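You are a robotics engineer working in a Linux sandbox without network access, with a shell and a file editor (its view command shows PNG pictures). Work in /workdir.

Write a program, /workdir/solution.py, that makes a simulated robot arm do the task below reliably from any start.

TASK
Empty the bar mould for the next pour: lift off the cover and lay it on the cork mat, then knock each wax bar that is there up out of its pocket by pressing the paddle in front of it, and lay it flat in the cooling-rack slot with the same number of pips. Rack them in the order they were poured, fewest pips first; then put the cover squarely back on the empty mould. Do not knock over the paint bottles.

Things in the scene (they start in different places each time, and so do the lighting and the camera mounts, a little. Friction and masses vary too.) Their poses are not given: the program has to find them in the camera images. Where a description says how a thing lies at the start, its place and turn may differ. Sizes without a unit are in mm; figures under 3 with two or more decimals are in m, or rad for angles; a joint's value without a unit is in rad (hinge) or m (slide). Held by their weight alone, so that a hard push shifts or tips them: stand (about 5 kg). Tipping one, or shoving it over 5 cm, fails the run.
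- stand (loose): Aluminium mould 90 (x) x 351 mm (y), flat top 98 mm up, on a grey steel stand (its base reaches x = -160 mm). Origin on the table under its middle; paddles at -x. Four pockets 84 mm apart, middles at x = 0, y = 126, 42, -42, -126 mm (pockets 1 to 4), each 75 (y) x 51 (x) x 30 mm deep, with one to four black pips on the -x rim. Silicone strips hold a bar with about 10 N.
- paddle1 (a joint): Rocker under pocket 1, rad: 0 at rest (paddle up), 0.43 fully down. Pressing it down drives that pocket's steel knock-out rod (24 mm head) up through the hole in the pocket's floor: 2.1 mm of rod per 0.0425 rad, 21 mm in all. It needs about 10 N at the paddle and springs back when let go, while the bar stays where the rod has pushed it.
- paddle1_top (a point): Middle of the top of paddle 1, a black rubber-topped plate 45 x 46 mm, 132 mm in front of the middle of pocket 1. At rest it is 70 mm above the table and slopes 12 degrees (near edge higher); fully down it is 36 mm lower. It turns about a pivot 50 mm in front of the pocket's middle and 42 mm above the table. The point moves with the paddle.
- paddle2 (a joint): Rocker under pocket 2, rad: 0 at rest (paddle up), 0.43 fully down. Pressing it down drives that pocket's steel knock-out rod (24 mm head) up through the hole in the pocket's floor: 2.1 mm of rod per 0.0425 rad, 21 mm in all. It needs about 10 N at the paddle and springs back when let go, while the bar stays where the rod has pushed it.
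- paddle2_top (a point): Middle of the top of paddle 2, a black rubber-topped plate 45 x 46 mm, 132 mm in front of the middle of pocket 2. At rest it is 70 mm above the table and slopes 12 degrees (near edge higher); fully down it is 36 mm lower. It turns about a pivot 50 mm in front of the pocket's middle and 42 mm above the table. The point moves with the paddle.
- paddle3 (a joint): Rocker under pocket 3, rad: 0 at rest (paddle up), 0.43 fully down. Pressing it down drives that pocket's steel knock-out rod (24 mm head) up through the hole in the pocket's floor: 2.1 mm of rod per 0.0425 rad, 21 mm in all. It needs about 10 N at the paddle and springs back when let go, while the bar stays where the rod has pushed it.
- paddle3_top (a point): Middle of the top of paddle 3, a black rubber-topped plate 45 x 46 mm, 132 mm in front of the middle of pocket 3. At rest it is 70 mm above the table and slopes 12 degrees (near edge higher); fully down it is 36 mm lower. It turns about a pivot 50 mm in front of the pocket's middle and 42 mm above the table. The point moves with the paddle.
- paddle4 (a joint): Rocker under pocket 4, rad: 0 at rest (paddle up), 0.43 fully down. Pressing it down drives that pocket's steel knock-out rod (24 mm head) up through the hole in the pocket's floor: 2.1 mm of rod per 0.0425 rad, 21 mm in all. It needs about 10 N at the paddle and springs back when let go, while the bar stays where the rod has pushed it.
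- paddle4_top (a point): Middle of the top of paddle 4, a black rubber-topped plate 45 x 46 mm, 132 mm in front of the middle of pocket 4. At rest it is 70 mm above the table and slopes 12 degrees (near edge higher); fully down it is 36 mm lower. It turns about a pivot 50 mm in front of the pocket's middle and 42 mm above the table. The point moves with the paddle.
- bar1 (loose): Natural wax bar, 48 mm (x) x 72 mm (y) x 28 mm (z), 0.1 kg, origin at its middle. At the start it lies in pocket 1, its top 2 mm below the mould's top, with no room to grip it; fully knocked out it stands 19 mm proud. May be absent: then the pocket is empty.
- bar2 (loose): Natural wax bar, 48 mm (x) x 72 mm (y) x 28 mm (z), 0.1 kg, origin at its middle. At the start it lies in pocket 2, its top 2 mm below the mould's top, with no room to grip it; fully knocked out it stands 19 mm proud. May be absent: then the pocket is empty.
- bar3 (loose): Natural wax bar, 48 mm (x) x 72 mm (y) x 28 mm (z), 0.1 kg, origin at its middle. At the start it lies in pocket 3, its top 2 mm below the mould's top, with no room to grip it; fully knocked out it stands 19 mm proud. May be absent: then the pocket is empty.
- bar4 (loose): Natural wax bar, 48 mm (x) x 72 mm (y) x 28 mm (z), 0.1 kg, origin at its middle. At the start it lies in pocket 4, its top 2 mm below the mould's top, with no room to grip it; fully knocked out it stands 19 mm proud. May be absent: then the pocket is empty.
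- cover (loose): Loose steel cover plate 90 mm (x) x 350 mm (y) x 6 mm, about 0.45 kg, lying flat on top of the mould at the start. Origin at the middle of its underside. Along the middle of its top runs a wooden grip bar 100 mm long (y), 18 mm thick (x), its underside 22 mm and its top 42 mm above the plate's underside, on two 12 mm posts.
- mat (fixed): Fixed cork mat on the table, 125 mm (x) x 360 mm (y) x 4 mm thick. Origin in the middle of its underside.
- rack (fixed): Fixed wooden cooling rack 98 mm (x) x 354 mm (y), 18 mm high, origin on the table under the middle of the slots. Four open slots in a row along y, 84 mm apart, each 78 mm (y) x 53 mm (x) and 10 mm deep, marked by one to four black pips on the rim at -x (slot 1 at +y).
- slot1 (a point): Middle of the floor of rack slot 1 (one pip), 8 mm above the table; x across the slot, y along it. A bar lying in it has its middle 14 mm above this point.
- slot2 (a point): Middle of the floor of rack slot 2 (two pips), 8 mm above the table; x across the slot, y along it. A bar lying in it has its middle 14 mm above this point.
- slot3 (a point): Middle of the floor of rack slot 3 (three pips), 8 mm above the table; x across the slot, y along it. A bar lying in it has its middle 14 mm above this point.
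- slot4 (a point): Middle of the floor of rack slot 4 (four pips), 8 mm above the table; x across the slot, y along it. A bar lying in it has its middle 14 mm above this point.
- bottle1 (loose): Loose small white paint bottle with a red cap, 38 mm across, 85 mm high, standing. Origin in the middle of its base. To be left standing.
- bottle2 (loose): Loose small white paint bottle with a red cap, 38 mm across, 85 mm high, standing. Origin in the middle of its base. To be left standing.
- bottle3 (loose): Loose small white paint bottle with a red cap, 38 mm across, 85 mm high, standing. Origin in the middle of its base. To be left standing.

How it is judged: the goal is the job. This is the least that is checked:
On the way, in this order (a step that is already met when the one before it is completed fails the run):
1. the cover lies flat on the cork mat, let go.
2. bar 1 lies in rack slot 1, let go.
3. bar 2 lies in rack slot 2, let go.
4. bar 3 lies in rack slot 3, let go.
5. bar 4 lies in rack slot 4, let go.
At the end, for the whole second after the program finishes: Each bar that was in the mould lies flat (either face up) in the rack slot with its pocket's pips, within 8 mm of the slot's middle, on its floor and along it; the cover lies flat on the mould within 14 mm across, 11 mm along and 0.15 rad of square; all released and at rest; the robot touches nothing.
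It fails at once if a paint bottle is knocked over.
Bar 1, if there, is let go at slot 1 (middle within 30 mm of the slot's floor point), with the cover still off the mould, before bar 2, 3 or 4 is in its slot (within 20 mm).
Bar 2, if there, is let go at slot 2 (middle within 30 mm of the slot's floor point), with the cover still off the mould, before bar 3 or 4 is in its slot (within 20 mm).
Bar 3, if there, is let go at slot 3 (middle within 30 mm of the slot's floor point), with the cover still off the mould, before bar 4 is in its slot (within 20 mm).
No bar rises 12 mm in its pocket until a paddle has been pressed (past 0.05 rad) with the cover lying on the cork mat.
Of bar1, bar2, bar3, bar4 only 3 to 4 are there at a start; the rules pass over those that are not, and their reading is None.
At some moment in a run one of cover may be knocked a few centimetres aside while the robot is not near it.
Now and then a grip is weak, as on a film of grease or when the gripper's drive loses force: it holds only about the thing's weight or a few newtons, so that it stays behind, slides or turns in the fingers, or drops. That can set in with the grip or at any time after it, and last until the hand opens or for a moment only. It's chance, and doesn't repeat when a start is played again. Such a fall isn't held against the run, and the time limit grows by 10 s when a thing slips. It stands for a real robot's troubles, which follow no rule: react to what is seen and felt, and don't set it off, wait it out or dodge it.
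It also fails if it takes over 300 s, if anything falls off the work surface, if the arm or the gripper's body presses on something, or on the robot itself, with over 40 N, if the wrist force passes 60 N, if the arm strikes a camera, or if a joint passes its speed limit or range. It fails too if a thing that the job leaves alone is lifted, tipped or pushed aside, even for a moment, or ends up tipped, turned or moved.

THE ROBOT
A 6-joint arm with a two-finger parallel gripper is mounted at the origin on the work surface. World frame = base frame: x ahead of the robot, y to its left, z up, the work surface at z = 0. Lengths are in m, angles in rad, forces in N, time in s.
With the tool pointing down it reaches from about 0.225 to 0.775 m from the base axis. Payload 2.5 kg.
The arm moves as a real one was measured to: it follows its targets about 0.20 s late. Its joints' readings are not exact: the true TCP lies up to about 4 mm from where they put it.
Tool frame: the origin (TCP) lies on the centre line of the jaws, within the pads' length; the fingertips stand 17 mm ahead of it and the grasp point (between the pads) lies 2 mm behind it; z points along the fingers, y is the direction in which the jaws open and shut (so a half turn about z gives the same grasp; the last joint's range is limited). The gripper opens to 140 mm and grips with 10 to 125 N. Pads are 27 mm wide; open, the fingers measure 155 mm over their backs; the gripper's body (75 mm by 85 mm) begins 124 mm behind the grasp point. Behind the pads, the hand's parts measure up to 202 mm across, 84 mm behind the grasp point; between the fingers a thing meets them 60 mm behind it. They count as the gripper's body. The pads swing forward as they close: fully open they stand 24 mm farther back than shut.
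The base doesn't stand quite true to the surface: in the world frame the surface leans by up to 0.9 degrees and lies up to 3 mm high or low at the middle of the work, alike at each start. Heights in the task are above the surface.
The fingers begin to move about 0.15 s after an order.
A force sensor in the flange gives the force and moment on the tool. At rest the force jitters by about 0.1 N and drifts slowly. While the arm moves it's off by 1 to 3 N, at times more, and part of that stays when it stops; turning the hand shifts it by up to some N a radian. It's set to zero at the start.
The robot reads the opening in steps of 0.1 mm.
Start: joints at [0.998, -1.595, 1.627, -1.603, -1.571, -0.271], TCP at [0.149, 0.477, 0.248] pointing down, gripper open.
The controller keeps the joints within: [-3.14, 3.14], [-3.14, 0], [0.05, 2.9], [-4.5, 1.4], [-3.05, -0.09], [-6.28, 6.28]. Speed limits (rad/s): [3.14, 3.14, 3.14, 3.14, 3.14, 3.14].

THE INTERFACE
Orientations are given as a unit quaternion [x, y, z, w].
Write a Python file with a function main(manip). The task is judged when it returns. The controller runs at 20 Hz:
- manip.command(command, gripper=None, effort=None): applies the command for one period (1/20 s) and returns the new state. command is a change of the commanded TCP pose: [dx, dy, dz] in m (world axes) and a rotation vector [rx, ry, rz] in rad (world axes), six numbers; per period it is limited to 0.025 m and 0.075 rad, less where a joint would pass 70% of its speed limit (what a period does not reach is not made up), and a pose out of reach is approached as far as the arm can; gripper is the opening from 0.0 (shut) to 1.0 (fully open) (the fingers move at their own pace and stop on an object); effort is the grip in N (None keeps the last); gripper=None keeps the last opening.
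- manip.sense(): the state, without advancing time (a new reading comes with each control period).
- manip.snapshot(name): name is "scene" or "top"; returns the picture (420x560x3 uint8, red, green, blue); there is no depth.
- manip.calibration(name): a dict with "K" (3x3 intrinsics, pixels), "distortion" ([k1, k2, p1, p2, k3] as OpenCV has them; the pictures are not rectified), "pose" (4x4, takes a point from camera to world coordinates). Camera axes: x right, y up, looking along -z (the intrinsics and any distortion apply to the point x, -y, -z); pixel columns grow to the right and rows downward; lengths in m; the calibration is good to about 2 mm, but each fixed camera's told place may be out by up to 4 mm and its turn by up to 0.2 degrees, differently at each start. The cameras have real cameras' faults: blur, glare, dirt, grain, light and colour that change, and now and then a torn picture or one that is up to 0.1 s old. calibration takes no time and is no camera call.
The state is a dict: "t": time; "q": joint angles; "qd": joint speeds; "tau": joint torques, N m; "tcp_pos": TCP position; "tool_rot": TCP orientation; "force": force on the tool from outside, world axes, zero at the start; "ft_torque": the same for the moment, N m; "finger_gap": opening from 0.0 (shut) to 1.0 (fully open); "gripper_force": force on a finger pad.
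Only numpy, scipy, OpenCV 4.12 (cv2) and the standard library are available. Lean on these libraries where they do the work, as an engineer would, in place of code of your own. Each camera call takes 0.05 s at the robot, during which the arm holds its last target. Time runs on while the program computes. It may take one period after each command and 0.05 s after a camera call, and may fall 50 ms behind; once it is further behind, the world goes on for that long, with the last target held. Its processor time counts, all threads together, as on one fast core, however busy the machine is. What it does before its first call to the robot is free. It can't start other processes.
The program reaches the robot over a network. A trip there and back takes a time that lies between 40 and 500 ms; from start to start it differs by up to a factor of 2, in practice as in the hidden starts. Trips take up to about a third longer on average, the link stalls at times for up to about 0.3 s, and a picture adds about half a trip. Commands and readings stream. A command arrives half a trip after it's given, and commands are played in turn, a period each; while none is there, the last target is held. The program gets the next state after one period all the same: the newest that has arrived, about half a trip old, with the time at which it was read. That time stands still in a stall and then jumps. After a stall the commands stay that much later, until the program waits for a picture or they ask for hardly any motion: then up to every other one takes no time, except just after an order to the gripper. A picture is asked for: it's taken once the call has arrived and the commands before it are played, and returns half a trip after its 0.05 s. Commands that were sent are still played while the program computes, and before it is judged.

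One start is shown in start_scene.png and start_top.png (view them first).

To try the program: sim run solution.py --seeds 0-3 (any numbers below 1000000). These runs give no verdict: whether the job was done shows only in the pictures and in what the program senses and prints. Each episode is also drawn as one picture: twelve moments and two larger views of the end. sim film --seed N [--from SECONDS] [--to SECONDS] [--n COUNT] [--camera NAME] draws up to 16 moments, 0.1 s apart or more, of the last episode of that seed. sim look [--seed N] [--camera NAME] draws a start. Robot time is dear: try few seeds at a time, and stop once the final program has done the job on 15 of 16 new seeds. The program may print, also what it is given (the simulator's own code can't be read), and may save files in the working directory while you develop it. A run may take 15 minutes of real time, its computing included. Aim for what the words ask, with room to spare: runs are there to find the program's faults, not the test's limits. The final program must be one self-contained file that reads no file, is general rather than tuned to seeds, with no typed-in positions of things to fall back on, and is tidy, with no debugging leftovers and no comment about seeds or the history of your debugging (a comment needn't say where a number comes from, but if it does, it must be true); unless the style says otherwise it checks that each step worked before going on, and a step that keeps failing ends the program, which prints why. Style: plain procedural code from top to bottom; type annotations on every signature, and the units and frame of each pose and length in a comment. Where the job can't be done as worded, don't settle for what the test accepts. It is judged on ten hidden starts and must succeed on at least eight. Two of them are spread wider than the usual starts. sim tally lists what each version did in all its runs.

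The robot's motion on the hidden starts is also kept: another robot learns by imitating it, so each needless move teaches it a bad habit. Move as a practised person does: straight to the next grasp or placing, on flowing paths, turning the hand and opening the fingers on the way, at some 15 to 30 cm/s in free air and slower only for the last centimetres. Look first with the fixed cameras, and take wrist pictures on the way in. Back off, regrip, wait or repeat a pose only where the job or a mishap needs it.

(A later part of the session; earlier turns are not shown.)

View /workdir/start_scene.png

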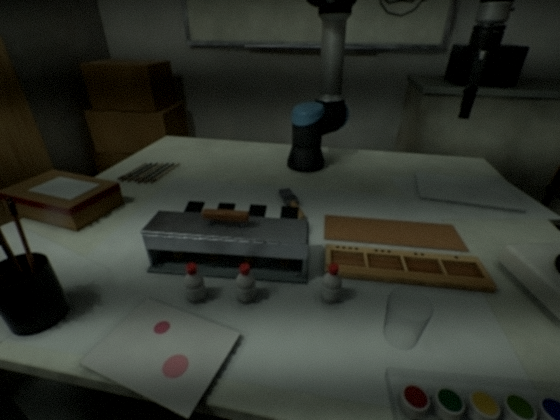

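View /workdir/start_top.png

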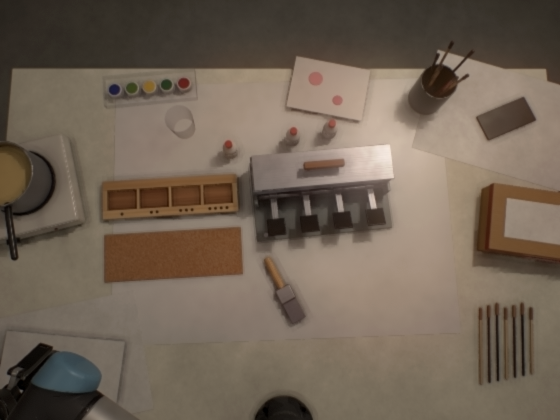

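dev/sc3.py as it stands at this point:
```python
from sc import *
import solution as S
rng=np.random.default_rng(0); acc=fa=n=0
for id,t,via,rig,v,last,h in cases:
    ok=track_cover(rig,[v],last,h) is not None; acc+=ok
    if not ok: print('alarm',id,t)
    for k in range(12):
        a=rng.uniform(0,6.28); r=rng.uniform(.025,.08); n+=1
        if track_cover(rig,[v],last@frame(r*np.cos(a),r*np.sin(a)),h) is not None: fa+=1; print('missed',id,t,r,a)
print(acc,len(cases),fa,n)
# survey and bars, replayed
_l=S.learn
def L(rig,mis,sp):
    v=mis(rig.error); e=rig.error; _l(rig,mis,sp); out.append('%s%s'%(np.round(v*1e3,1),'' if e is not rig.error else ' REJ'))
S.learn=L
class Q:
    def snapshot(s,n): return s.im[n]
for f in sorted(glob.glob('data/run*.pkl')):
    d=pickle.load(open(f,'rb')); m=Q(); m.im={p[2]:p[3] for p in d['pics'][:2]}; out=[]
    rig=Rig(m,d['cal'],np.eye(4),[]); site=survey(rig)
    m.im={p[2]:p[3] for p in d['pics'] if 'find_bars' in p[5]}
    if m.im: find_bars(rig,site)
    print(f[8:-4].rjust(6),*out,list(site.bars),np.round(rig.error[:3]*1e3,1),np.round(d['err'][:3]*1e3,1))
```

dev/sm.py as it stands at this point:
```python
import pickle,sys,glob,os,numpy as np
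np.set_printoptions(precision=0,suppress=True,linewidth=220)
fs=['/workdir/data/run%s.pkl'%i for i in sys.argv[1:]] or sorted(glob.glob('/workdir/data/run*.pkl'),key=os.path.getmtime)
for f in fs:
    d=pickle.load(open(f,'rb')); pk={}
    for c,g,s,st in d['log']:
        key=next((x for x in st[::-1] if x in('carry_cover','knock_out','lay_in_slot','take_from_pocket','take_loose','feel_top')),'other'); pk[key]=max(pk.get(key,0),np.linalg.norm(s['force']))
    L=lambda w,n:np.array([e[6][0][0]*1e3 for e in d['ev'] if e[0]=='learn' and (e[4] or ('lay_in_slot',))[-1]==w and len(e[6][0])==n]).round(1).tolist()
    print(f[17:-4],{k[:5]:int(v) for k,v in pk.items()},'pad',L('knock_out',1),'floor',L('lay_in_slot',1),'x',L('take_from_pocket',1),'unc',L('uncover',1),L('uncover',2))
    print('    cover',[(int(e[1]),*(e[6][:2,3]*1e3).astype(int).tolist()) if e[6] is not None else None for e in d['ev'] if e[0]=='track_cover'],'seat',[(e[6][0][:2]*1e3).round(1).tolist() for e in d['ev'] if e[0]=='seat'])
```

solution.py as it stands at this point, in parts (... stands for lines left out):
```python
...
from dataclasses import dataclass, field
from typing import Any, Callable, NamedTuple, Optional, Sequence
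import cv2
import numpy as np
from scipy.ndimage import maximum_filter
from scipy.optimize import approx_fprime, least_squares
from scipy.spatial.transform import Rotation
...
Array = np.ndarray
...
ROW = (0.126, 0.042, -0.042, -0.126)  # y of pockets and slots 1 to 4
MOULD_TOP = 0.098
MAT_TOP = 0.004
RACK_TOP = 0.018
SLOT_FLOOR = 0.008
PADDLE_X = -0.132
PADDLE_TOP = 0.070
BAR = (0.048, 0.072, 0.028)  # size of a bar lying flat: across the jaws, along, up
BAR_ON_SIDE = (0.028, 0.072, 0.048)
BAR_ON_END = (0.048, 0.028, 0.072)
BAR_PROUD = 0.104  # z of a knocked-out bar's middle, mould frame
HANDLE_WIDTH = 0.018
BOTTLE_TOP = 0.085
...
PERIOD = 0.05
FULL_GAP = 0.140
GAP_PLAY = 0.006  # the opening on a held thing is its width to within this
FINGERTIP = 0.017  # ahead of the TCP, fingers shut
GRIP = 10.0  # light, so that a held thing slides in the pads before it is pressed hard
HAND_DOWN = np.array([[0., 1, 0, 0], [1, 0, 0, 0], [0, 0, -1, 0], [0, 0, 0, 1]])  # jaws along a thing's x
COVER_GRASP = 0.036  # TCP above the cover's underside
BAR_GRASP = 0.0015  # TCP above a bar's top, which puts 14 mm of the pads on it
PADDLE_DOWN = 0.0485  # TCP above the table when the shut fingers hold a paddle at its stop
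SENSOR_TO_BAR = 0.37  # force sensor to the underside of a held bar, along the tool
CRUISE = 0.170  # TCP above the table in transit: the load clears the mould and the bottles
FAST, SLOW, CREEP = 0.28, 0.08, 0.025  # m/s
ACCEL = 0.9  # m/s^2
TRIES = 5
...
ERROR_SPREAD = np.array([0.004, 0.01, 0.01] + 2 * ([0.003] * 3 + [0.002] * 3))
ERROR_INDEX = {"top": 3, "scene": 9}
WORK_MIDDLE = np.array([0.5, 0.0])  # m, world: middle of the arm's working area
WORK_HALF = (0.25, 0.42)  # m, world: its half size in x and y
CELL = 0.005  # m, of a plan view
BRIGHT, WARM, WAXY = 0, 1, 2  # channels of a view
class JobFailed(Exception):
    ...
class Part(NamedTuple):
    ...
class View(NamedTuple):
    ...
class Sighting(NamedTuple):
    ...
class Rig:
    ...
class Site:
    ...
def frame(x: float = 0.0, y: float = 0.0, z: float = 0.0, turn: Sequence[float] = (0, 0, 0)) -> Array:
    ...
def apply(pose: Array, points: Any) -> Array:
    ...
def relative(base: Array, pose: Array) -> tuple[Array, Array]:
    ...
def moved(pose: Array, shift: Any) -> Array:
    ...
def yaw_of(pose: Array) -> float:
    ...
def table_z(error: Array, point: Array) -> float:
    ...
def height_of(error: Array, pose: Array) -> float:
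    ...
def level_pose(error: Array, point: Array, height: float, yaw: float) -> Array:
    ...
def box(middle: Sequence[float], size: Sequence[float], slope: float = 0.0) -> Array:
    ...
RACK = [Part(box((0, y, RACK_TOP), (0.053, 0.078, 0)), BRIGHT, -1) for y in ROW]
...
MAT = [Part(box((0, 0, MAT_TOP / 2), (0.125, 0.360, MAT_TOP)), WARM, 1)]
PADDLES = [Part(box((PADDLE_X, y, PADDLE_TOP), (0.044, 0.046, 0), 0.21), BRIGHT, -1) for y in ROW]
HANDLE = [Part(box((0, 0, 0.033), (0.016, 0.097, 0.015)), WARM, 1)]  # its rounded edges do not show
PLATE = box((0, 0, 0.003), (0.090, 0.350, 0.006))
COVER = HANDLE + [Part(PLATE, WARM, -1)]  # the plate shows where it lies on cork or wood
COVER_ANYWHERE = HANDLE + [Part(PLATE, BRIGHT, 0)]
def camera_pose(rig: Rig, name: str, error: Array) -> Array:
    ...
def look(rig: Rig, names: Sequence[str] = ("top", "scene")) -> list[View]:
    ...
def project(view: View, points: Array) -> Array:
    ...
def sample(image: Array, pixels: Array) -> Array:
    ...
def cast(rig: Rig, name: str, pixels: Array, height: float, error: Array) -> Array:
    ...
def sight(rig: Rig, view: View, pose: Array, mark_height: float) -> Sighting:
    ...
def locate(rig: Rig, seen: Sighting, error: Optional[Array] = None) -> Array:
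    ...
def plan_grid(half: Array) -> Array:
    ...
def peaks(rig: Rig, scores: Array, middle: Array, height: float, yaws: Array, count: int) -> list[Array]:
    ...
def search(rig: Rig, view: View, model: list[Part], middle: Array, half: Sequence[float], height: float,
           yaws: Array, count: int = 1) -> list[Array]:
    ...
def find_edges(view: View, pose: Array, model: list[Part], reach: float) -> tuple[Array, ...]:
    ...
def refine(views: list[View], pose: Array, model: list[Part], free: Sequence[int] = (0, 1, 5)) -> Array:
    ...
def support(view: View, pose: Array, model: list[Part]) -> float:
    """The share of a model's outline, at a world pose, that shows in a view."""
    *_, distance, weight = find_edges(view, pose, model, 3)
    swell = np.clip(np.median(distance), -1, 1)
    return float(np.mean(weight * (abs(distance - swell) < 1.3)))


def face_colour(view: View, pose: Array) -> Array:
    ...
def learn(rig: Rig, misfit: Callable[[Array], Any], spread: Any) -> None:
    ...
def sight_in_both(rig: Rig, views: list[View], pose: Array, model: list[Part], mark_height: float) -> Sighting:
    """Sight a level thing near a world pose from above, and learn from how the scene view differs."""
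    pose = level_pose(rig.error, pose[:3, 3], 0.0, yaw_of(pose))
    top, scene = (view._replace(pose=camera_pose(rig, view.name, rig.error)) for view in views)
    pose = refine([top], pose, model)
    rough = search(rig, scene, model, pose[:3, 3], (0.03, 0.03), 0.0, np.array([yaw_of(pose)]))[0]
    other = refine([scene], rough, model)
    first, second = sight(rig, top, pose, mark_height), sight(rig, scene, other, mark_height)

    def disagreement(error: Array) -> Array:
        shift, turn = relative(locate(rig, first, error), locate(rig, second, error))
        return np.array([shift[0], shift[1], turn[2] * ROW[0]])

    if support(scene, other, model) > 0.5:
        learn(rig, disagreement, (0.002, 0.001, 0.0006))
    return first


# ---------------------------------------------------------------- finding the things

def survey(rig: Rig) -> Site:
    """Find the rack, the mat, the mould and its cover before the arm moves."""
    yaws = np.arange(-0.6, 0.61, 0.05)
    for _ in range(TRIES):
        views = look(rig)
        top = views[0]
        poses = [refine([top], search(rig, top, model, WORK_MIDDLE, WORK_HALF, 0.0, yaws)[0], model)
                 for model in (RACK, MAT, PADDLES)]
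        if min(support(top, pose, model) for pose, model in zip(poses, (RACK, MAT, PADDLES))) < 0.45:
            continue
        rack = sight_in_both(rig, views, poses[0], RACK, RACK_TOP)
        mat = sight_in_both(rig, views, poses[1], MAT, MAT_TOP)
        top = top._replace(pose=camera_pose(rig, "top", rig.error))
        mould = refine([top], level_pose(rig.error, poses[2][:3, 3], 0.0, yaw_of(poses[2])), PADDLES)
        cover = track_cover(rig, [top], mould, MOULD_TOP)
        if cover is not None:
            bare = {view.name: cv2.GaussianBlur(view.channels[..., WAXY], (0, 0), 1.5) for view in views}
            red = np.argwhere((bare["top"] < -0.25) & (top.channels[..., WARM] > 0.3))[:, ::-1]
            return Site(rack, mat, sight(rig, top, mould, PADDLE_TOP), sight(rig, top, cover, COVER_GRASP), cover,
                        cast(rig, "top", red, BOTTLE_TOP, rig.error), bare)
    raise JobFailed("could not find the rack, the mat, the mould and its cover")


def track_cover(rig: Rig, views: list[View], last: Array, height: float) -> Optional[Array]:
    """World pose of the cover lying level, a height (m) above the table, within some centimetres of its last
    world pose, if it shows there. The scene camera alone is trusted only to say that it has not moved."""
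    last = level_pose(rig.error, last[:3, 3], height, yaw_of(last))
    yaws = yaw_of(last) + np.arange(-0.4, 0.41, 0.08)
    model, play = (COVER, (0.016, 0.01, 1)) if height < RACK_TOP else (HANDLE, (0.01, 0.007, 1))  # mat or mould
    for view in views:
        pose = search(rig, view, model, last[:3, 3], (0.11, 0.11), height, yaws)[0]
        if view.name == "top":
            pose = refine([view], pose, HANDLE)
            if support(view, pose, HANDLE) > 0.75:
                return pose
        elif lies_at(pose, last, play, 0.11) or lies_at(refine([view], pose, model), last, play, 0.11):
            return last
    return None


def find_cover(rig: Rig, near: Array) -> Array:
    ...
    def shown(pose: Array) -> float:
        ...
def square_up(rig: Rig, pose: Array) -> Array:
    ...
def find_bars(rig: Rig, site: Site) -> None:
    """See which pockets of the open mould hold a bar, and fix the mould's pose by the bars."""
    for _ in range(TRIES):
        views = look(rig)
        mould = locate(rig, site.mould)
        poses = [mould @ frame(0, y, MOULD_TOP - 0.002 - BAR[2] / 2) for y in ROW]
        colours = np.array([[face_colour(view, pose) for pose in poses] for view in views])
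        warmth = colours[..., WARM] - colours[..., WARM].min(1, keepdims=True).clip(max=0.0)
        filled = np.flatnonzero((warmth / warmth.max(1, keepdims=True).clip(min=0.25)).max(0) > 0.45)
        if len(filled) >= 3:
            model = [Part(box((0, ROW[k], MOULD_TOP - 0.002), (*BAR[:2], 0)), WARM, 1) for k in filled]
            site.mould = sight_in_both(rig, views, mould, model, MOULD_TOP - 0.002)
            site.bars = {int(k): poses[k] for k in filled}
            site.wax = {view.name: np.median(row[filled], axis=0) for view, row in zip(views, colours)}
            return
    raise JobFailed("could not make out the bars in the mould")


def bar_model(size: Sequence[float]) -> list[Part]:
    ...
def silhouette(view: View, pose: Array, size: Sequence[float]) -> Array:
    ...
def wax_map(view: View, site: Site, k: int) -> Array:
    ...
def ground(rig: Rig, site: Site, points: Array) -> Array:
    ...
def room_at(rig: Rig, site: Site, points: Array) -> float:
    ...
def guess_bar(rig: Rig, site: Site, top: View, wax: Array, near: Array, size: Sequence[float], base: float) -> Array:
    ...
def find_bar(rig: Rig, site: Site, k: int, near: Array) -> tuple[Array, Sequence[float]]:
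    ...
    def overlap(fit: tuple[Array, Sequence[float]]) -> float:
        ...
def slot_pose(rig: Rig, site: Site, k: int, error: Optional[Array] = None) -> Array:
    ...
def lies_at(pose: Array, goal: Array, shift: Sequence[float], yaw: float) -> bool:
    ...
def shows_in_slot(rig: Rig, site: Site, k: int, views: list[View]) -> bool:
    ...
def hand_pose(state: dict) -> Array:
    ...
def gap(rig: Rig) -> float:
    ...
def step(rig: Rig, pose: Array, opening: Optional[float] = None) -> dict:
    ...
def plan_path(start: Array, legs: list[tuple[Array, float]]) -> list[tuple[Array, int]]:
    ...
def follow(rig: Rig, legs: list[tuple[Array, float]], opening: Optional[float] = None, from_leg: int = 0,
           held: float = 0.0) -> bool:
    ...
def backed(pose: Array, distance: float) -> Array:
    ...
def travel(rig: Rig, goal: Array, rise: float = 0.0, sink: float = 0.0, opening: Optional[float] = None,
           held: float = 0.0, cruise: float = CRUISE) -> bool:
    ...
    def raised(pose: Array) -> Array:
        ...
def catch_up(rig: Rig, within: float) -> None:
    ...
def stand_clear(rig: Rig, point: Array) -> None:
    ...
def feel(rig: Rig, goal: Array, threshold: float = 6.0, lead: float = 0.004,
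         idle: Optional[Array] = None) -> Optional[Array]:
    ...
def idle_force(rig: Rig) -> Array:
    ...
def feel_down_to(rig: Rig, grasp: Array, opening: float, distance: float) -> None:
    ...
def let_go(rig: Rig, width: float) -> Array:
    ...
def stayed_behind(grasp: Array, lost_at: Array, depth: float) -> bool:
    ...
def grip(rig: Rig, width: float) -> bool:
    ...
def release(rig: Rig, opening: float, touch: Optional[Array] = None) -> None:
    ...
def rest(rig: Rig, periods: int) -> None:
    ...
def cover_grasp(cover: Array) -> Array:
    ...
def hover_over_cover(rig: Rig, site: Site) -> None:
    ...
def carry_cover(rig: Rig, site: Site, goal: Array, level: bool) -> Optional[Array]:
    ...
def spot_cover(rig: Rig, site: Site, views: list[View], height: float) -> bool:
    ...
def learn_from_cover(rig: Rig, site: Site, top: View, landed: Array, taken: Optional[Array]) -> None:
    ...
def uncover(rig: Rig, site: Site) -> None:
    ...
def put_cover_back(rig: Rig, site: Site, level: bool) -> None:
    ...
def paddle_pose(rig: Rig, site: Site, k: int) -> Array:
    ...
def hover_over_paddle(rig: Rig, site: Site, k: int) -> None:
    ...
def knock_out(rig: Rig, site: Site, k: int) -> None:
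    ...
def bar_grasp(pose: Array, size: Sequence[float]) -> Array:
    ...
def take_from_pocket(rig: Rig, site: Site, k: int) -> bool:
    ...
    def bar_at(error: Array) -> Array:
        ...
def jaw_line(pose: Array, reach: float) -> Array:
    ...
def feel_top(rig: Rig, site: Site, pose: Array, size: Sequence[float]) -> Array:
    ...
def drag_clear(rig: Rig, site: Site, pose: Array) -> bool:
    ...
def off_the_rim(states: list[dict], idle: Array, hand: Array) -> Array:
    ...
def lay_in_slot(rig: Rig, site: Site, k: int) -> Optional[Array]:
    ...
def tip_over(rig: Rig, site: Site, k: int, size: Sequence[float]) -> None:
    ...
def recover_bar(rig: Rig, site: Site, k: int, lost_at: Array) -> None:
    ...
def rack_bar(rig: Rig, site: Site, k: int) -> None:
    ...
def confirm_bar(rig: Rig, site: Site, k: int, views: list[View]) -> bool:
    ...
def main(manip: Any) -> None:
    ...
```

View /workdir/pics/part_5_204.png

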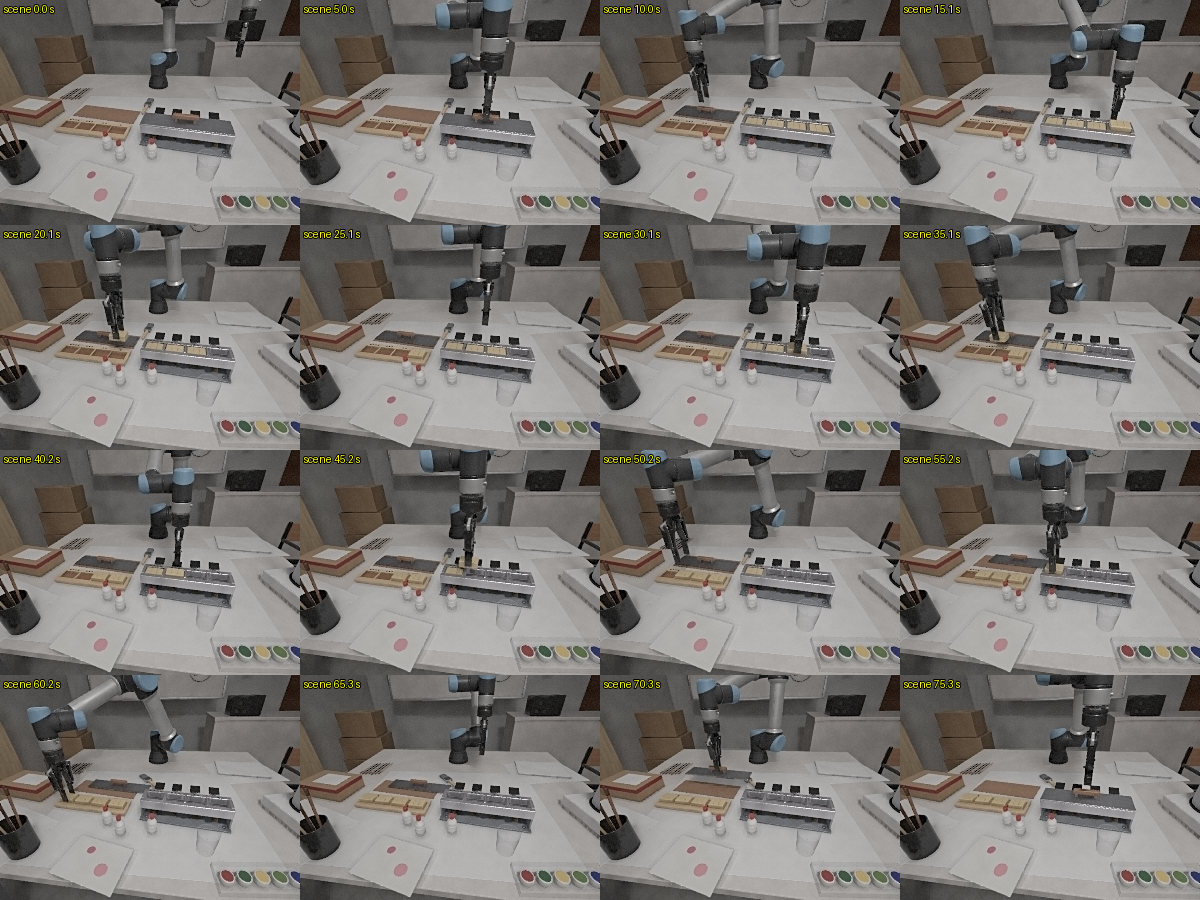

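```bash
cd /workdir && python - <<'E'
s=open('solution.py').read()
a=s.index("def survey("); b=s.index("def track_cover(")
s=s[:a]+'''def candidates(rig: Rig, top: View, model: list[Part], count: int) -> list[Array]:
    """The likeliest world poses of a model that stands somewhere on the table."""
    roughs = search(rig, top, model, WORK_MIDDLE, WORK_HALF, 0.0, np.arange(-0.6, 0.61, 0.05), count)
    return [refine([top], rough, model) for rough in roughs]


def find_mould(rig: Rig, top: View) -> tuple[Array, Optional[Array]]:
    """World poses of the mould and, if it shows, its cover. Shadows can pass for paddles,
    so a fit counts for more if the cover lies on it."""
    def merit(fit: tuple[Array, Optional[Array]]) -> float:
        mould, cover = fit
        covered = cover is not None and lies_at(cover, mould, (0.02, 0.02, 0.01), 0.2)
        return support(top, mould, PADDLES) + 0.5 * covered

    return max([(pose, track_cover(rig, [top], pose, MOULD_TOP)) for pose in candidates(rig, top, PADDLES, 5)],
               key=merit)


def survey(rig: Rig) -> Site:
    """Find the rack, the mat, the mould and its cover before the arm moves."""
    for _ in range(TRIES):
        views = look(rig)
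        top = views[0]
        on_rack = max(candidates(rig, top, RACK, 2), key=lambda pose: support(top, pose, RACK))
        on_mat = max(candidates(rig, top, MAT, 2), key=lambda pose: support(top, pose, MAT))
        if min(support(top, on_rack, RACK), support(top, on_mat, MAT)) < 0.45:
            continue
        rack = sight_in_both(rig, views, on_rack, RACK, RACK_TOP)
        mat = sight_in_both(rig, views, on_mat, MAT, MAT_TOP)
        top = top._replace(pose=camera_pose(rig, "top", rig.error))
        mould, cover = find_mould(rig, top)
        if cover is not None and support(top, mould, PADDLES) > 0.45:
            bare = {view.name: cv2.GaussianBlur(view.channels[..., WAXY], (0, 0), 1.5) for view in views}
            red = np.argwhere((bare["top"] < -0.25) & (top.channels[..., WARM] > 0.3))[:, ::-1]
            return Site(rack, mat, sight(rig, top, mould, PADDLE_TOP), sight(rig, top, cover, COVER_GRASP), cover,
                        cast(rig, "top", red, BOTTLE_TOP, rig.error), bare)
    raise JobFailed("could not find the rack, the mat, the mould and its cover")


'''+s[b:]
open('solution.py','w').write(s)
E
python dev/sc3.py | tail -19 | cut -c1-120; time sim look --seed 300 --camera top; python - <<'E'
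import pickle,glob,numpy as np,cv2
from scipy.spatial.transform import Rotation as R
P=[pickle.load(open(f,'rb'))['cal']['top'] for f in glob.glob('/workdir/data/run*.pkl')]
print(np.std([np.array(p['pose'])[:3,3] for p in P],0),np.std([R.from_matrix(np.array(p['pose'])[:3,:3]@np.array(P[0]['pose'])[:3,:3].T).as_rotvec() for p in P],0),np.std([p['K'][0][0] for p in P]),P[0])
print(cv2.imread('/workdir/start_top.png').shape)
E
ls -t pics | head -2
```

```text
 16721 [12.6 -1.2 -1.8] [ 1.2 -0.7 -0.7] [-2.8 -0.6  0.4] [0, 1, 2, 3] [ -1.8   3.6 -10.8] [ -1.9   4.  -10.5]
 17030 [-7.4  2.1 -1.4] [ 2.3 -0.4 -0.1] [ 1.7 -3.5 -0.9] [0, 1, 2, 3] [-0.2 -0.2 -8.6] [ -2.5  -0.7 -11. ]
 20395 [13.1 -7.3 -1.7] [ 1.1 -1.3 -0. ] [-1.4 -1.2 -0.1] [0, 1, 3] [-2.2  2.6 -8.9] [-3.6  2.9 -7.8]
 23095 [  5.8 -12.1  -1.8] [ 0.1 -0.8 -0.7] [-3.2  1.2  0.4] [0, 2, 3] [ -0.3   1.5 -10.9] [-1.2  5.3 -8.9]
 24639 [ 6.1 -3.2 -1.5] [ 0.3  0.3 -0.3] [ 2.4 -1.1  0.8] [0, 1, 2] [-1.3 -1.3 -6.6] [-0.9  2.  -8.4]
 26389 [ -6.9 -10.2  -1.1] [-2.3 -0.7 -0.7] [ 1.7  0.3 -0.5] [0, 1, 2, 3] [ 1.6 -4.2 -8.6] [ 2.  -4.1 -7.3]
 26672 [-2.5 -3.  -1.1] [-0.6 -0.8 -0.2] [-1.2  3.1 -0.5] [0, 1, 2, 3] [ 0.8 -0.  -6. ] [-2.7  5.2 -8.8]
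 30224 [ 3.   2.3 -2.6] [-0.   0.1 -0.1] [-0.9 -0.7 -2.2] [0, 1, 2, 3] [ -2.    6.1 -14.3] [ -1.5   5.1 -12.9]
 49593 [ 6.8 -0.2 -2.1] [ 1.6  1.2 -0.1] [-1.1  1.7 -0.5] [0, 1, 2, 3] [ -0.9   1.7 -10.6] [ -1.4   2.7 -10.2]
 52315 [ 1.3 -1.3 -2.8] [ 0.9 -0.  -0.1] [-1.4  1.9 -0.1] [0, 1, 2, 3] [ -1.5   0.4 -13.1] [ -2.5  -1.9 -12. ]
 52961 [ 1.2 -2.  -2.2] [ 2.7  0.7 -0.8] [-1.5  1.2 -0.3] [0, 1, 2] [  0.7   2.5 -12.6] [ -1.5   3.  -10.2]
 71667 [-15.2  -4.3  -1.4] [-1.  -1.6 -0.1] [-0.6 -0.6  0.5] [0, 1, 2, 3] [ 3.1 -0.5 -7. ] [-4.7 -3.2 -9.5]
 73064 [ 0.6 -1.6 -2.1] [ 0.2  0.6 -0.3] [-0.9 -2.5 -0.3] [0, 1, 2, 3] [-1.3  1.2 -9.7] [ -2.7  -1.  -10.8]
 76141 [-0.   3.1 -1.8] [ 1.1 -0.8 -0.1] [-3.   1.4  2. ] [1, 2, 3] [-0.6  8.  -5.2] [-2.5  0.2 -9.2]
   851 [-3.5 -0.4 -1.3] [ 2.1 -0.1 -0.4] [0.7 2.5 0.1] [0, 2, 3] [ 1.   2.8 -6.5] [-1.5  3.9 -8.3]
 90121 [ 1.1 -2.3 -1.9] [-0.9 -0.5 -0.2] [-0.2 -0.8 -0.6] [0, 1, 3] [ -1.   -3.5 -10.1] [ -2.6  -2.6 -11.5]
 90369 [-1.1 -0.1 -2.3] [1.  0.7 0.3] [-2.7  0.9 -0.3] [0, 1, 3] [ -0.3   4.5 -10.2] [ -4.5   1.4 -11.8]
 94077 [ 7.7  2.5 -2.4] [-1.8  0.8 -0.1] [-3.8 -2.4 -1.2] [0, 1, 2, 3] [  0.    0.6 -11.7] [ -4.2   0.7 -11.7]
  9909 [ 4.6 -1.4 -1.3] [ 1.1 -1.1 -0.5] [-0.6 -1.7 -0.4] [0, 1, 2, 3] [-0.3  2.9 -8.3] [-1.9 -0.5 -8.8]
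picture: /workdir/pics/look_7.png
[0.01305888 0.00858526 0.00922963] [0.01292162 0.0158927  0.0173796 ] 0.0 {'K': array([[472.15,   0.  , 279.5 ],
       [  0.  , 472.15, 209.5 ],
       [  0.  ,   0.  ,   1.  ]]), 'distortion': array([0., 0., 0., 0., 0.]), 'pose': array([[ 0.00477917,  0.98775848, -0.15591777,  0.35167212],
       [-0.99960884,  0.00901548,  0.02647429,  0.03141213],
       [ 0.02755588,  0.15573026,  0.98741519,  1.23097564],
       [ 0.        ,  0.        ,  0.        ,  1.        ]])}
(420, 560, 3)
look_7.png
part_5_204.png

real	0m3.190s
user	0m0.034s
sys	0m0.012s
```

```bash
cd /workdir && mkdir -p looks && for s in $(seq 300 379); do p=$(sim look --seed $s --camera top | awk '/picture/{print $2}'); cp $p looks/$s.png; done; cat > dev/lk.py <<'E'
import pickle,glob,sys,numpy as np,time
sys.path.insert(0,'/workdir')
from solution import *
C=[pickle.load(open(f,'rb'))['cal'] for f in glob.glob('data/run*.pkl')]
P=np.array([c['top']['pose'] for c in C]); cal=C[0]; pose=P.mean(0); pose[:3,:3]=Rotation.from_matrix(P[:,:3,:3]).mean().as_matrix(); cal['top']['pose']=pose
class M:
    def snapshot(s,n): return s.im
R=[]
for f in sorted(glob.glob('looks/*.png')):
    m=M(); m.im=cv2.imread(f)[...,::-1].copy(); rig=Rig(m,cal,np.eye(4),[]); top=look(rig,['top'])[0]; t=time.process_time()
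    r=max(candidates(rig,top,RACK,2),key=lambda p:support(top,p,RACK)); a=max(candidates(rig,top,MAT,2),key=lambda p:support(top,p,MAT))
    mo,c=find_mould(rig,top); t=time.process_time()-t
    sup=[support(top,r,RACK),support(top,a,MAT),support(top,mo,PADDLES),0 if c is None else support(top,c,HANDLE)]
    rel=relative(r,a)[0][:2]*1e3; off=np.full(2,999) if c is None else relative(mo,c)[0][:2]*1e3
    R.append([*sup,*rel,*off,t,*mo[:2,3],yaw_of(mo),*r[:2,3],yaw_of(r)])
    if min(sup)<.75 or abs(off).max()>8 or not -190<rel[0]<-110 or abs(rel[1])>70: print(f,np.round(R[-1],2))
np.set_printoptions(suppress=True,linewidth=200); print(m.im.shape,len(R)); print(np.round(np.min(R,0),2)); print(np.round(np.max(R,0),2))
E
python dev/lk.py
```

```text
looks/310.png [ 5.9000e-01  8.7000e-01  1.0000e+00  1.0000e+00 -1.6806e+02 -1.4100e+00
  1.9200e+00  2.9600e+00  4.6000e-01  6.3000e-01  1.6000e-01  8.0000e-02
  5.3000e-01 -3.0000e-01  7.0000e-02]
looks/312.png [ 7.2000e-01  1.0000e+00  9.4000e-01  8.7000e-01 -1.4643e+02 -6.6800e+00
  4.4000e-01  2.2300e+00  4.5000e-01  6.1000e-01  1.3000e-01 -1.8000e-01
  5.1000e-01 -2.8000e-01  2.0000e-02]
looks/336.png [ 8.7000e-01  8.7000e-01  7.4000e-01  7.5000e-01 -1.5895e+02 -8.7900e+00
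 -5.9620e+01  8.5300e+01  4.7000e-01  5.9000e-01  2.5000e-01 -1.3000e-01
  5.1000e-01  2.6000e-01 -1.3000e-01]
looks/340.png [ 1.0000e+00  1.0000e+00  8.7000e-01  0.0000e+00 -1.5795e+02  8.2600e+00
  9.9900e+02  9.9900e+02  4.3000e-01  5.9000e-01  2.8000e-01  5.0000e-02
  6.3000e-01 -1.8000e-01 -1.8000e-01]
looks/349.png [ 8.8000e-01  8.7000e-01  7.2000e-01  9.7000e-01 -1.5823e+02  1.2440e+01
  3.6900e+00  4.8600e+00  4.4000e-01  5.7000e-01  2.1000e-01 -1.1000e-01
  5.0000e-01 -3.1000e-01  1.2000e-01]
looks/351.png [ 7.0000e-01  8.7000e-01  1.0000e+00  9.3000e-01 -1.4913e+02  1.1160e+01
  9.8000e-01  4.3000e-01  4.4000e-01  5.6000e-01  1.8000e-01  3.0000e-02
  5.1000e-01 -2.9000e-01  1.0000e-01]
looks/354.png [ 9.9000e-01  1.0000e+00  7.1000e-01  1.0000e+00 -1.5021e+02 -6.9000e-01
  3.4500e+00 -7.5000e-01  4.7000e-01  5.3000e-01  2.9000e-01 -4.0000e-02
  5.5000e-01 -2.4000e-01  1.2000e-01]
looks/361.png [ 9.7000e-01  1.0000e+00  6.6000e-01  1.0000e+00 -1.6449e+02  2.4500e+00
  3.7900e+00 -3.7000e-01  5.2000e-01  5.9000e-01 -1.5000e-01  7.0000e-02
  5.1000e-01  2.9000e-01 -8.0000e-02]
looks/368.png [ 1.0000e+00  1.0000e+00  7.3000e-01  8.0000e-01 -1.4581e+02  7.3100e+00
  2.8700e+00 -7.1000e-01  4.6000e-01  5.5000e-01 -2.7000e-01  3.0000e-02
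  5.9000e-01  1.9000e-01  2.0000e-01]
(420, 560, 3) 80
[   0.59    0.83    0.66    0.   -168.06  -12.06  -59.62   -6.26    0.4     0.5    -0.32   -0.18    0.46   -0.32   -0.2 ]
[   1.      1.      1.      1.   -143.79   12.44  999.    999.      0.55    0.65    0.32    0.2     0.65    0.32    0.2 ]
```

```bash
cd /workdir && cat >> dev/lk.py <<'E'
o=[]
for n in (336,340,310):
    m=M(); m.im=cv2.imread('looks/%d.png'%n)[...,::-1].copy(); rig=Rig(m,cal,np.eye(4),[]); top=look(rig,['top'])[0]
    mo=max(candidates(rig,top,PADDLES,5),key=lambda p:support(top,p,PADDLES)); c=mo@frame(z=MOULD_TOP); h=refine([top],c,HANDLE)
    rs=search(rig,top,HANDLE,c[:3,3],(.11,.11),MOULD_TOP,yaw_of(c)+np.arange(-.4,.41,.08),3)
    print(n,support(top,mo,PADDLES),support(top,h,HANDLE),relative(c,h),[(np.round(relative(c,q)[0]*1e3),round(support(top,q,HANDLE),2)) for q in [refine([top],r,HANDLE) for r in rs]])
    w=cv2.cvtColor(np.clip(top.channels[...,1]*400+80,0,255).astype('u1'),8)
    o.append(cv2.resize(np.hstack([m.im[110:320,90:480,::-1],w[110:320,90:480]]),None,fx=2.2,fy=2.2,interpolation=cv2.INTER_CUBIC))
cv2.imwrite('m.png',np.vstack(o))
E
python dev/lk.py | tail -3
```

View /workdir/m.png

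```text
336 0.7447876955636523 0.03869023070567184 (array([-0.00267205,  0.00628197,  0.        ]), array([0.        , 0.        , 0.02401675])) [(array([-60.,  85.,   0.]), 0.75), (array([-114.,   84.,    0.]), 0.75), (array([-89.,  -1.,   0.]), 0.68)]
340 0.8680549451911991 0.7158208162420326 (array([0.00202156, 0.00114273, 0.        ]), array([ 0.        ,  0.        , -0.00130027])) [(array([ 2.,  1., -0.]), 0.72), (array([-58., -57.,  -0.]), 0.0), (array([-59.,  23.,  -0.]), 0.0)]
310 1.0 1.0 (array([0.00187517, 0.00295974, 0.        ]), array([0.        , 0.        , 0.00906825])) [(array([ 2.,  3., -0.]), 1.0), (array([-86.,  84.,  -0.]), 0.08), (array([-64., -40.,  -0.]), 0.01)]
```

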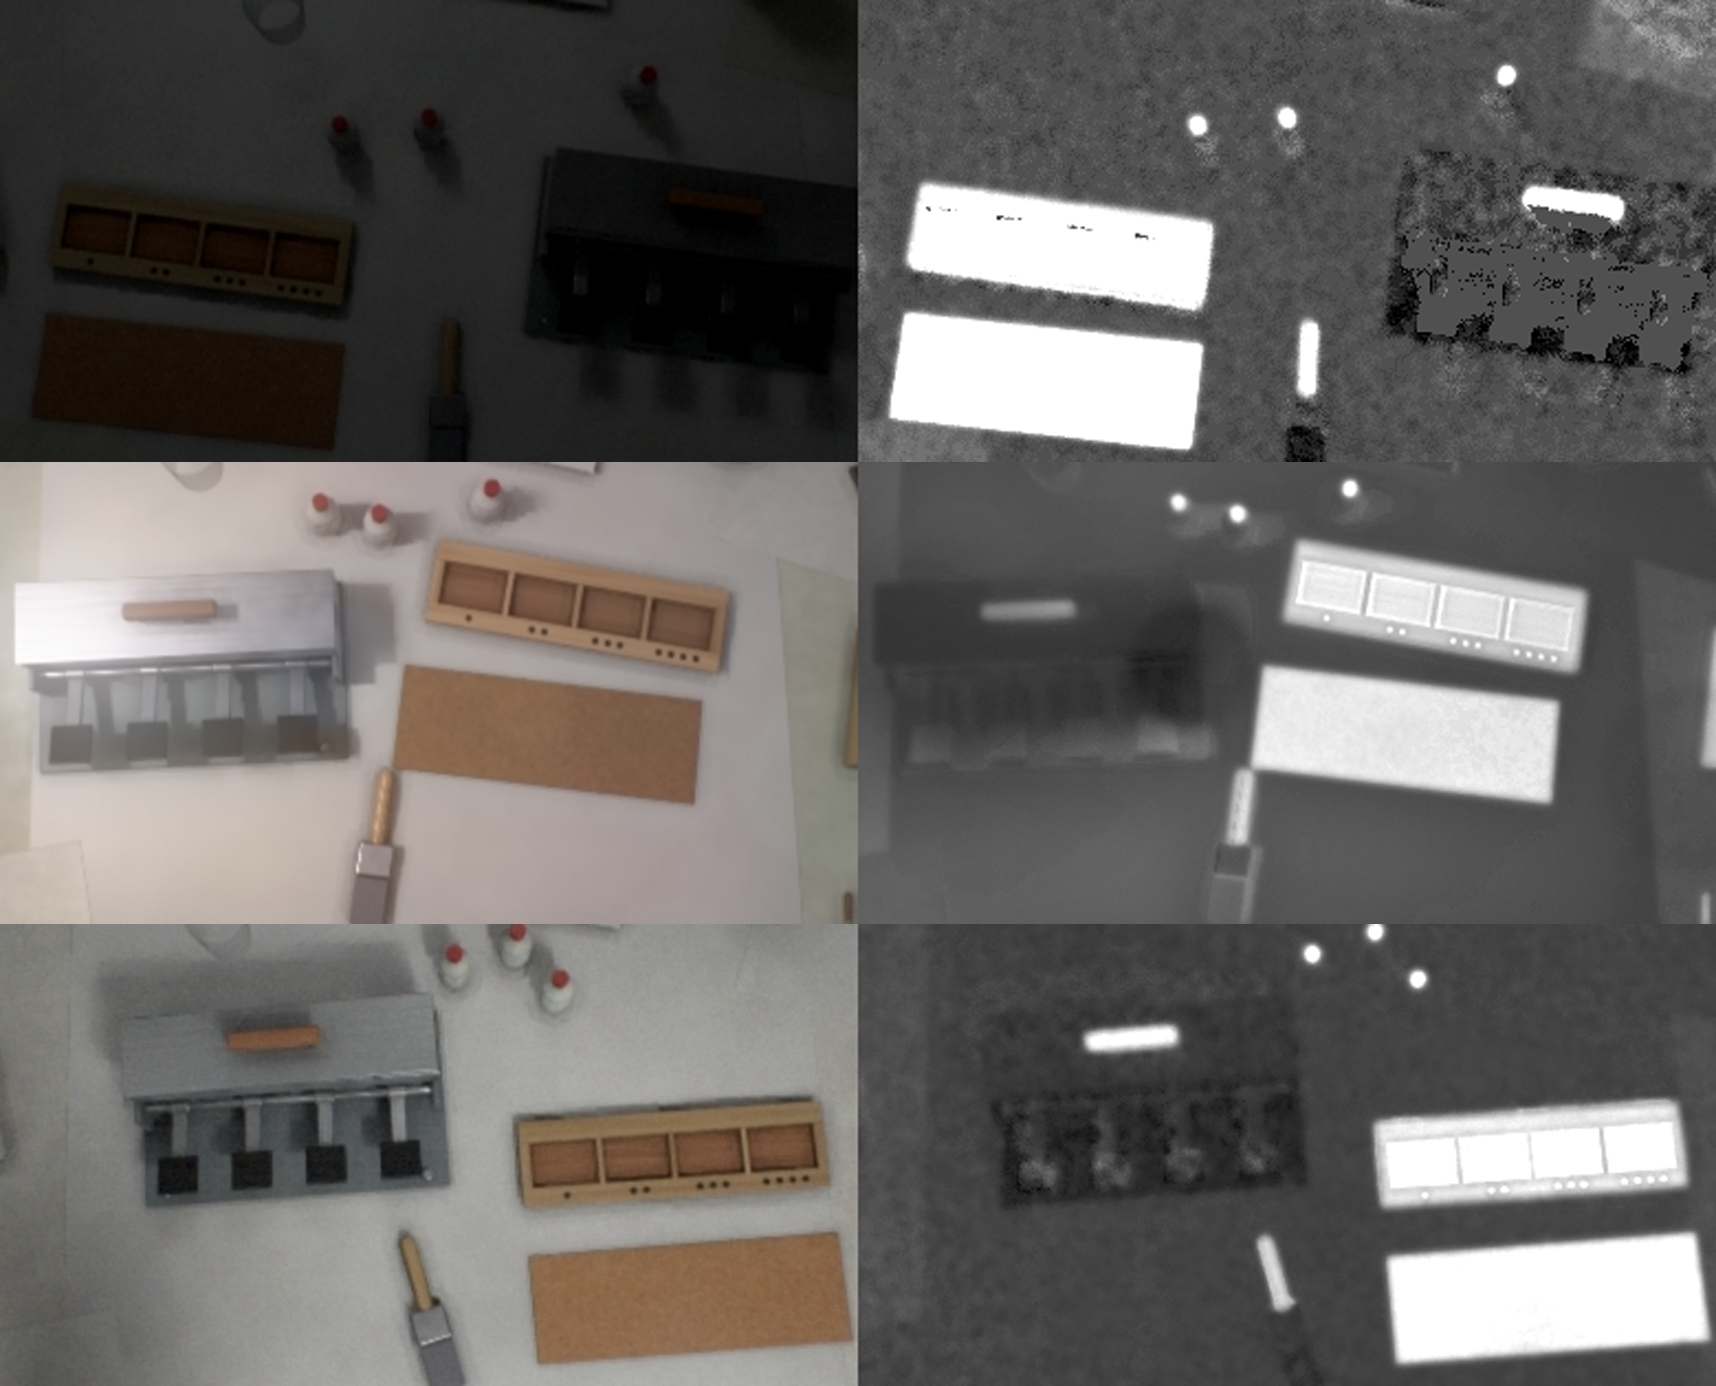

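```bash
cd /workdir && cp solution.py dev/prev.py && python - <<'E'
s=open('solution.py').read()
a=s.index("def candidates("); b=s.index("def track_cover(")
s=s[:a]+'''def best_fit(rig: Rig, top: View, model: list[Part], height: float, beneath: Sequence[Part] = ()) -> Array:
    """World pose of a model that lies level somewhere, a height (m) above the table.
    A fit counts for more if the parts of a thing `beneath` it, standing on the table, show as well."""
    def merit(pose: Array) -> float:
        under = support(top, refine([top], pose @ frame(z=-height), beneath), beneath) if beneath else 0.0
        return support(top, pose, model) + under

    roughs = search(rig, top, model, WORK_MIDDLE, WORK_HALF, height, np.arange(-0.6, 0.61, 0.05), 3)
    return max((refine([top], rough, model) for rough in roughs), key=merit)


def survey(rig: Rig) -> Site:
    """Find the rack, the mat and the covered mould before the arm moves."""
    for _ in range(TRIES):
        views = look(rig)
        top = views[0]
        poses = best_fit(rig, top, RACK, 0.0), best_fit(rig, top, MAT, 0.0)
        if min(support(top, poses[0], RACK), support(top, poses[1], MAT)) < 0.45:
            continue
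        rack = sight_in_both(rig, views, poses[0], RACK, RACK_TOP)
        mat = sight_in_both(rig, views, poses[1], MAT, MAT_TOP)
        top = top._replace(pose=camera_pose(rig, "top", rig.error))
        cover = best_fit(rig, top, HANDLE, MOULD_TOP, PADDLES)
        if support(top, cover, HANDLE) > 0.6:
            mould = sight(rig, top, cover @ frame(z=-MOULD_TOP), MOULD_TOP)  # rough, until the bars show
            bare = {view.name: cv2.GaussianBlur(view.channels[..., WAXY], (0, 0), 1.5) for view in views}
            red = np.argwhere((bare["top"] < -0.25) & (top.channels[..., WARM] > 0.3))[:, ::-1]
            return Site(rack, mat, mould, sight(rig, top, cover, COVER_GRASP), cover,
                        cast(rig, "top", red, BOTTLE_TOP, rig.error), bare)
    raise JobFailed("could not find the rack, the mat and the covered mould")


'''+s[b:]
old=s[s.index("    pose = level_pose(rig.error, pose[:3, 3], 0.0, yaw_of(pose))\n    top, scene"):s.index("    first, second = sight(")]
new='''    top, scene = (view._replace(pose=camera_pose(rig, view.name, rig.error)) for view in views)
    yaws = yaw_of(pose) + np.arange(-0.1, 0.11, 0.025)
    pose, other = (refine([view], search(rig, view, model, pose[:3, 3], (0.03, 0.03), 0.0, yaws)[0], model)
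                   for view in (top, scene))
'''
s=s.replace(old,new)
old='''    swell = np.clip(np.median(distance), -1, 1)
    return float(np.mean(weight * (abs(distance - swell) < 1.3)))
'''
new='''    swell = np.clip(np.median(distance), -1.5, 1.5)
    return float(np.mean(np.minimum(1.4 * weight, 1) * (abs(distance - swell) < 1.3)))
'''
assert old in s; s=s.replace(old,new)
old='''            site.bars = {int(k): poses[k] for k in filled}
'''
assert old in s
open('solution.py','w').write(s)
E
cat > dev/lk.py <<'E'
import pickle,glob,sys,numpy as np,time
sys.path.insert(0,'/workdir')
from solution import *
np.set_printoptions(suppress=True,linewidth=200)
C=[pickle.load(open(f,'rb'))['cal'] for f in glob.glob('data/run*.pkl')]
P=np.array([c['top']['pose'] for c in C]); cal=C[0]; pose=P.mean(0); pose[:3,:3]=Rotation.from_matrix(P[:,:3,:3]).mean().as_matrix(); cal['top']['pose']=pose
class M:
    def snapshot(s,n): return s.im
R=[]
for f in sorted(glob.glob('looks/*.png')):
    m=M(); m.im=cv2.imread(f)[...,::-1].copy(); rig=Rig(m,cal,np.eye(4),[]); top=look(rig,['top'])[0]; t=time.process_time()
    r=best_fit(rig,top,RACK,0.); a=best_fit(rig,top,MAT,0.); c=best_fit(rig,top,HANDLE,MOULD_TOP,PADDLES); t=time.process_time()-t
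    mo=refine([top],c@frame(z=-MOULD_TOP),PADDLES)
    al=sorted(support(top,q,HANDLE)+support(top,refine([top],q@frame(z=-MOULD_TOP),PADDLES),PADDLES) for q in [refine([top],x,HANDLE) for x in search(rig,top,HANDLE,WORK_MIDDLE,WORK_HALF,MOULD_TOP,np.arange(-.6,.61,.05),3)])
    sup=[support(top,r,RACK),support(top,a,MAT),support(top,mo,PADDLES),support(top,c,HANDLE)]
    rel=relative(r,a)[0][:2]*1e3; off=np.r_[relative(mo,c)[0][:2]*1e3,relative(mo,c)[1][2]*126]
    R.append([*sup,*rel,*off,t,al[-1]-al[-2]])
    if min(sup)<.75 or abs(off).max()>8 or not -190<rel[0]<-110 or abs(rel[1])>70 or R[-1][-1]<.6: print(f,np.round(R[-1],2))
print(len(R)); print(np.round(np.min(R,0),2)); print(np.round(np.max(R,0),2))
E
python dev/lk.py; python dev/sc3.py | cut -c1-120
cat > dev/tk.py <<'E'
import pickle,glob,sys,numpy as np
sys.path.insert(0,'/workdir')
import solution as S, prev as O
class M:
    def snapshot(s,n): return s.im
n=0
for f in sorted(glob.glob('data/run*.pkl')):
    d=pickle.load(open(f,'rb'))
    for e in d['ev']:
        if e[0]=='track_cover' and e[1]>8 and e[6] is not None and e[6][2,3]<.05:
            p=[p for p in d['pics'] if p[2]=='top' and abs(p[1]-e[1])<.01]
            if not p: continue
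            m=M(); m.im=p[0][3]; rig=S.Rig(m,d['cal'],np.eye(4),[],p[0][4]); v=S.look(rig,['top']); n+=1
            a,b=(X.track_cover(rig,v,e[6],S.MAT_TOP) for X in(O,S))
            if (a is None)!=(b is None): print(f,e[1],a is None,b is not None and np.round(np.r_[S.relative(e[6],b)]*1e3,1))
print(n)
E
python dev/tk.py
```

```text
looks/310.png [   0.59    0.87    1.      1.   -168.06   -1.41    1.91    2.95    1.17    0.44    1.28]
looks/312.png [   0.72    1.      0.94    0.87 -146.43   -6.68    0.45    2.21   -0.47    0.41    0.87]
looks/317.png [   0.82    1.      0.44    0.96 -154.39    0.68   -1.38   -5.81  -10.77    0.38    0.01]
looks/336.png [   0.87    0.87    0.59    0.87 -158.95   -8.79    4.03    1.54   -0.88    0.42    0.16]
looks/349.png [   0.88    0.87    0.72    0.97 -158.23   12.44    3.72    4.88    1.62    0.4     0.83]
looks/351.png [   0.7     0.87    1.      0.93 -149.13   11.16    0.98    0.44    1.46    0.42    0.99]
looks/354.png [   0.99    1.      0.73    1.   -150.21   -0.69    3.46   -0.81    1.59    0.38    0.79]
looks/361.png [   0.97    1.      0.66    1.   -164.49    2.45    3.79   -0.35   -2.3     0.41    0.87]
looks/368.png [   1.      1.      0.73    0.93 -145.81    7.31    2.9    -0.69   -3.      0.43    1.03]
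80
[   0.59    0.85    0.44    0.87 -168.06  -12.06   -2.41   -6.31  -10.77    0.34    0.01]
[   1.      1.      1.      1.   -143.79   12.44    7.44    7.24    3.18    0.45    1.48]
alarm 23095 4.0167
alarm 23095 53.7333
38 40 0 480
 16721 [12.6 -1.2 -1.8] [ 1.2 -0.6 -0.7] [-2.8 -0.5  0.4] [0, 1, 2, 3] [ -1.8   3.6 -10.8] [ -1.9   4.  -10.5]
 17030 [-7.4  2.1 -1.4] [ 2.3 -0.4 -0.1] [ 1.7 -3.5 -0.8] [0, 1, 2, 3] [-0.2 -0.3 -8.6] [ -2.5  -0.7 -11. ]
 20395 [13.1 -7.3 -1.7] [ 1.1 -1.4 -0. ] [-1.4 -1.3 -0.1] [0, 1, 3] [-2.2  2.6 -8.9] [-3.6  2.9 -7.8]
 23095 [  5.8 -12.1  -1.8] [ 0.1 -0.8 -0.7] [-3.1  1.2  0.4] [0, 2, 3] [ -0.3   1.5 -10.9] [-1.2  5.3 -8.9]
 24639 [ 6.1 -3.2 -1.5] [ 0.3  0.3 -0.4] [ 2.4 -1.1  0.9] [0, 1, 2] [-1.3 -1.3 -6.6] [-0.9  2.  -8.4]
 26389 [ -6.9 -10.2  -1.1] [-2.4 -0.6 -0.7] [ 1.7  0.3 -0.5] [0, 1, 2, 3] [ 1.7 -4.1 -8.6] [ 2.  -4.1 -7.3]
 26672 [-2.5 -3.1 -1.1] [-0.6 -0.8 -0.2] [-1.2  3.1 -0.5] [0, 1, 2, 3] [ 0.8  0.1 -6.1] [-2.7  5.2 -8.8]
 30224 [ 3.   2.3 -2.6] [-0.1  0.1 -0.1] [-0.8 -0.7 -2.2] [0, 1, 2, 3] [ -2.    6.1 -14.3] [ -1.5   5.1 -12.9]
 49593 [ 6.8 -0.2 -2.1] [ 1.5  1.2 -0.1] [-1.1  1.7 -0.5] [0, 1, 2, 3] [ -0.9   1.6 -10.6] [ -1.4   2.7 -10.2]
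 52315 [ 1.3 -1.3 -2.9] [ 0.9  0.1 -0.1] [-1.4  1.9 -0. ] [0, 1, 2, 3] [ -1.5   0.7 -13. ] [ -2.5  -1.9 -12. ]
 52961 [ 1.2 -1.9 -2.2] [ 2.7  0.7 -0.8] [-1.5  1.2 -0.3] [0, 1, 2] [  0.7   2.5 -12.6] [ -1.5   3.  -10.2]
 71667 [-15.2  -4.3  -1.4] [-1.  -1.6 -0.1] [-0.6 -0.6  0.5] [0, 1, 2, 3] [ 3.2 -0.6 -7.1] [-4.7 -3.2 -9.5]
 73064 [ 0.6 -1.6 -2.1] [ 0.2  0.7 -0.3] [-0.8 -2.5 -0.3] [0, 1, 2, 3] [-1.3  1.4 -9.7] [ -2.7  -1.  -10.8]
 76141 [-0.   3.1 -1.8] [ 1.1 -0.8 -0.1] [-3.   1.5  2. ] [1, 2, 3] [-0.6  8.  -5.1] [-2.5  0.2 -9.2]
   851 [-3.5 -0.3 -1.3] [ 2.1 -0.3 -0.4] [0.7 2.6 0.1] [0, 2, 3] [ 1.   2.9 -6.6] [-1.5  3.9 -8.3]
 90121 [ 1.1 -2.3 -1.9] [-0.9 -0.5 -0.2] [-0.2 -0.8 -0.6] [0, 1, 3] [ -1.   -3.6 -10.1] [ -2.6  -2.6 -11.5]
 90369 [-1.1 -0.1 -2.3] [1.  0.7 0.3] [-2.7  0.9 -0.2] [0, 1, 3] [ -0.3   4.7 -10.2] [ -4.5   1.4 -11.8]
 94077 [ 7.7  2.5 -2.4] [-1.8  0.6 -0.2] [-3.6 -2.2 -1.2] [0, 1, 2, 3] [  0.    0.5 -11.9] [ -4.2   0.7 -11.7]
  9909 [ 4.6 -1.4 -1.3] [ 1.1 -1.1 -0.5] [-0.5 -1.8 -0.3] [0, 1, 2, 3] [-0.3  2.8 -8.3] [-1.9 -0.5 -8.8]
data/run52961.pkl 48.7 True [ 0.1 -0.4  0.   0.   0.  -0.5]
82
```

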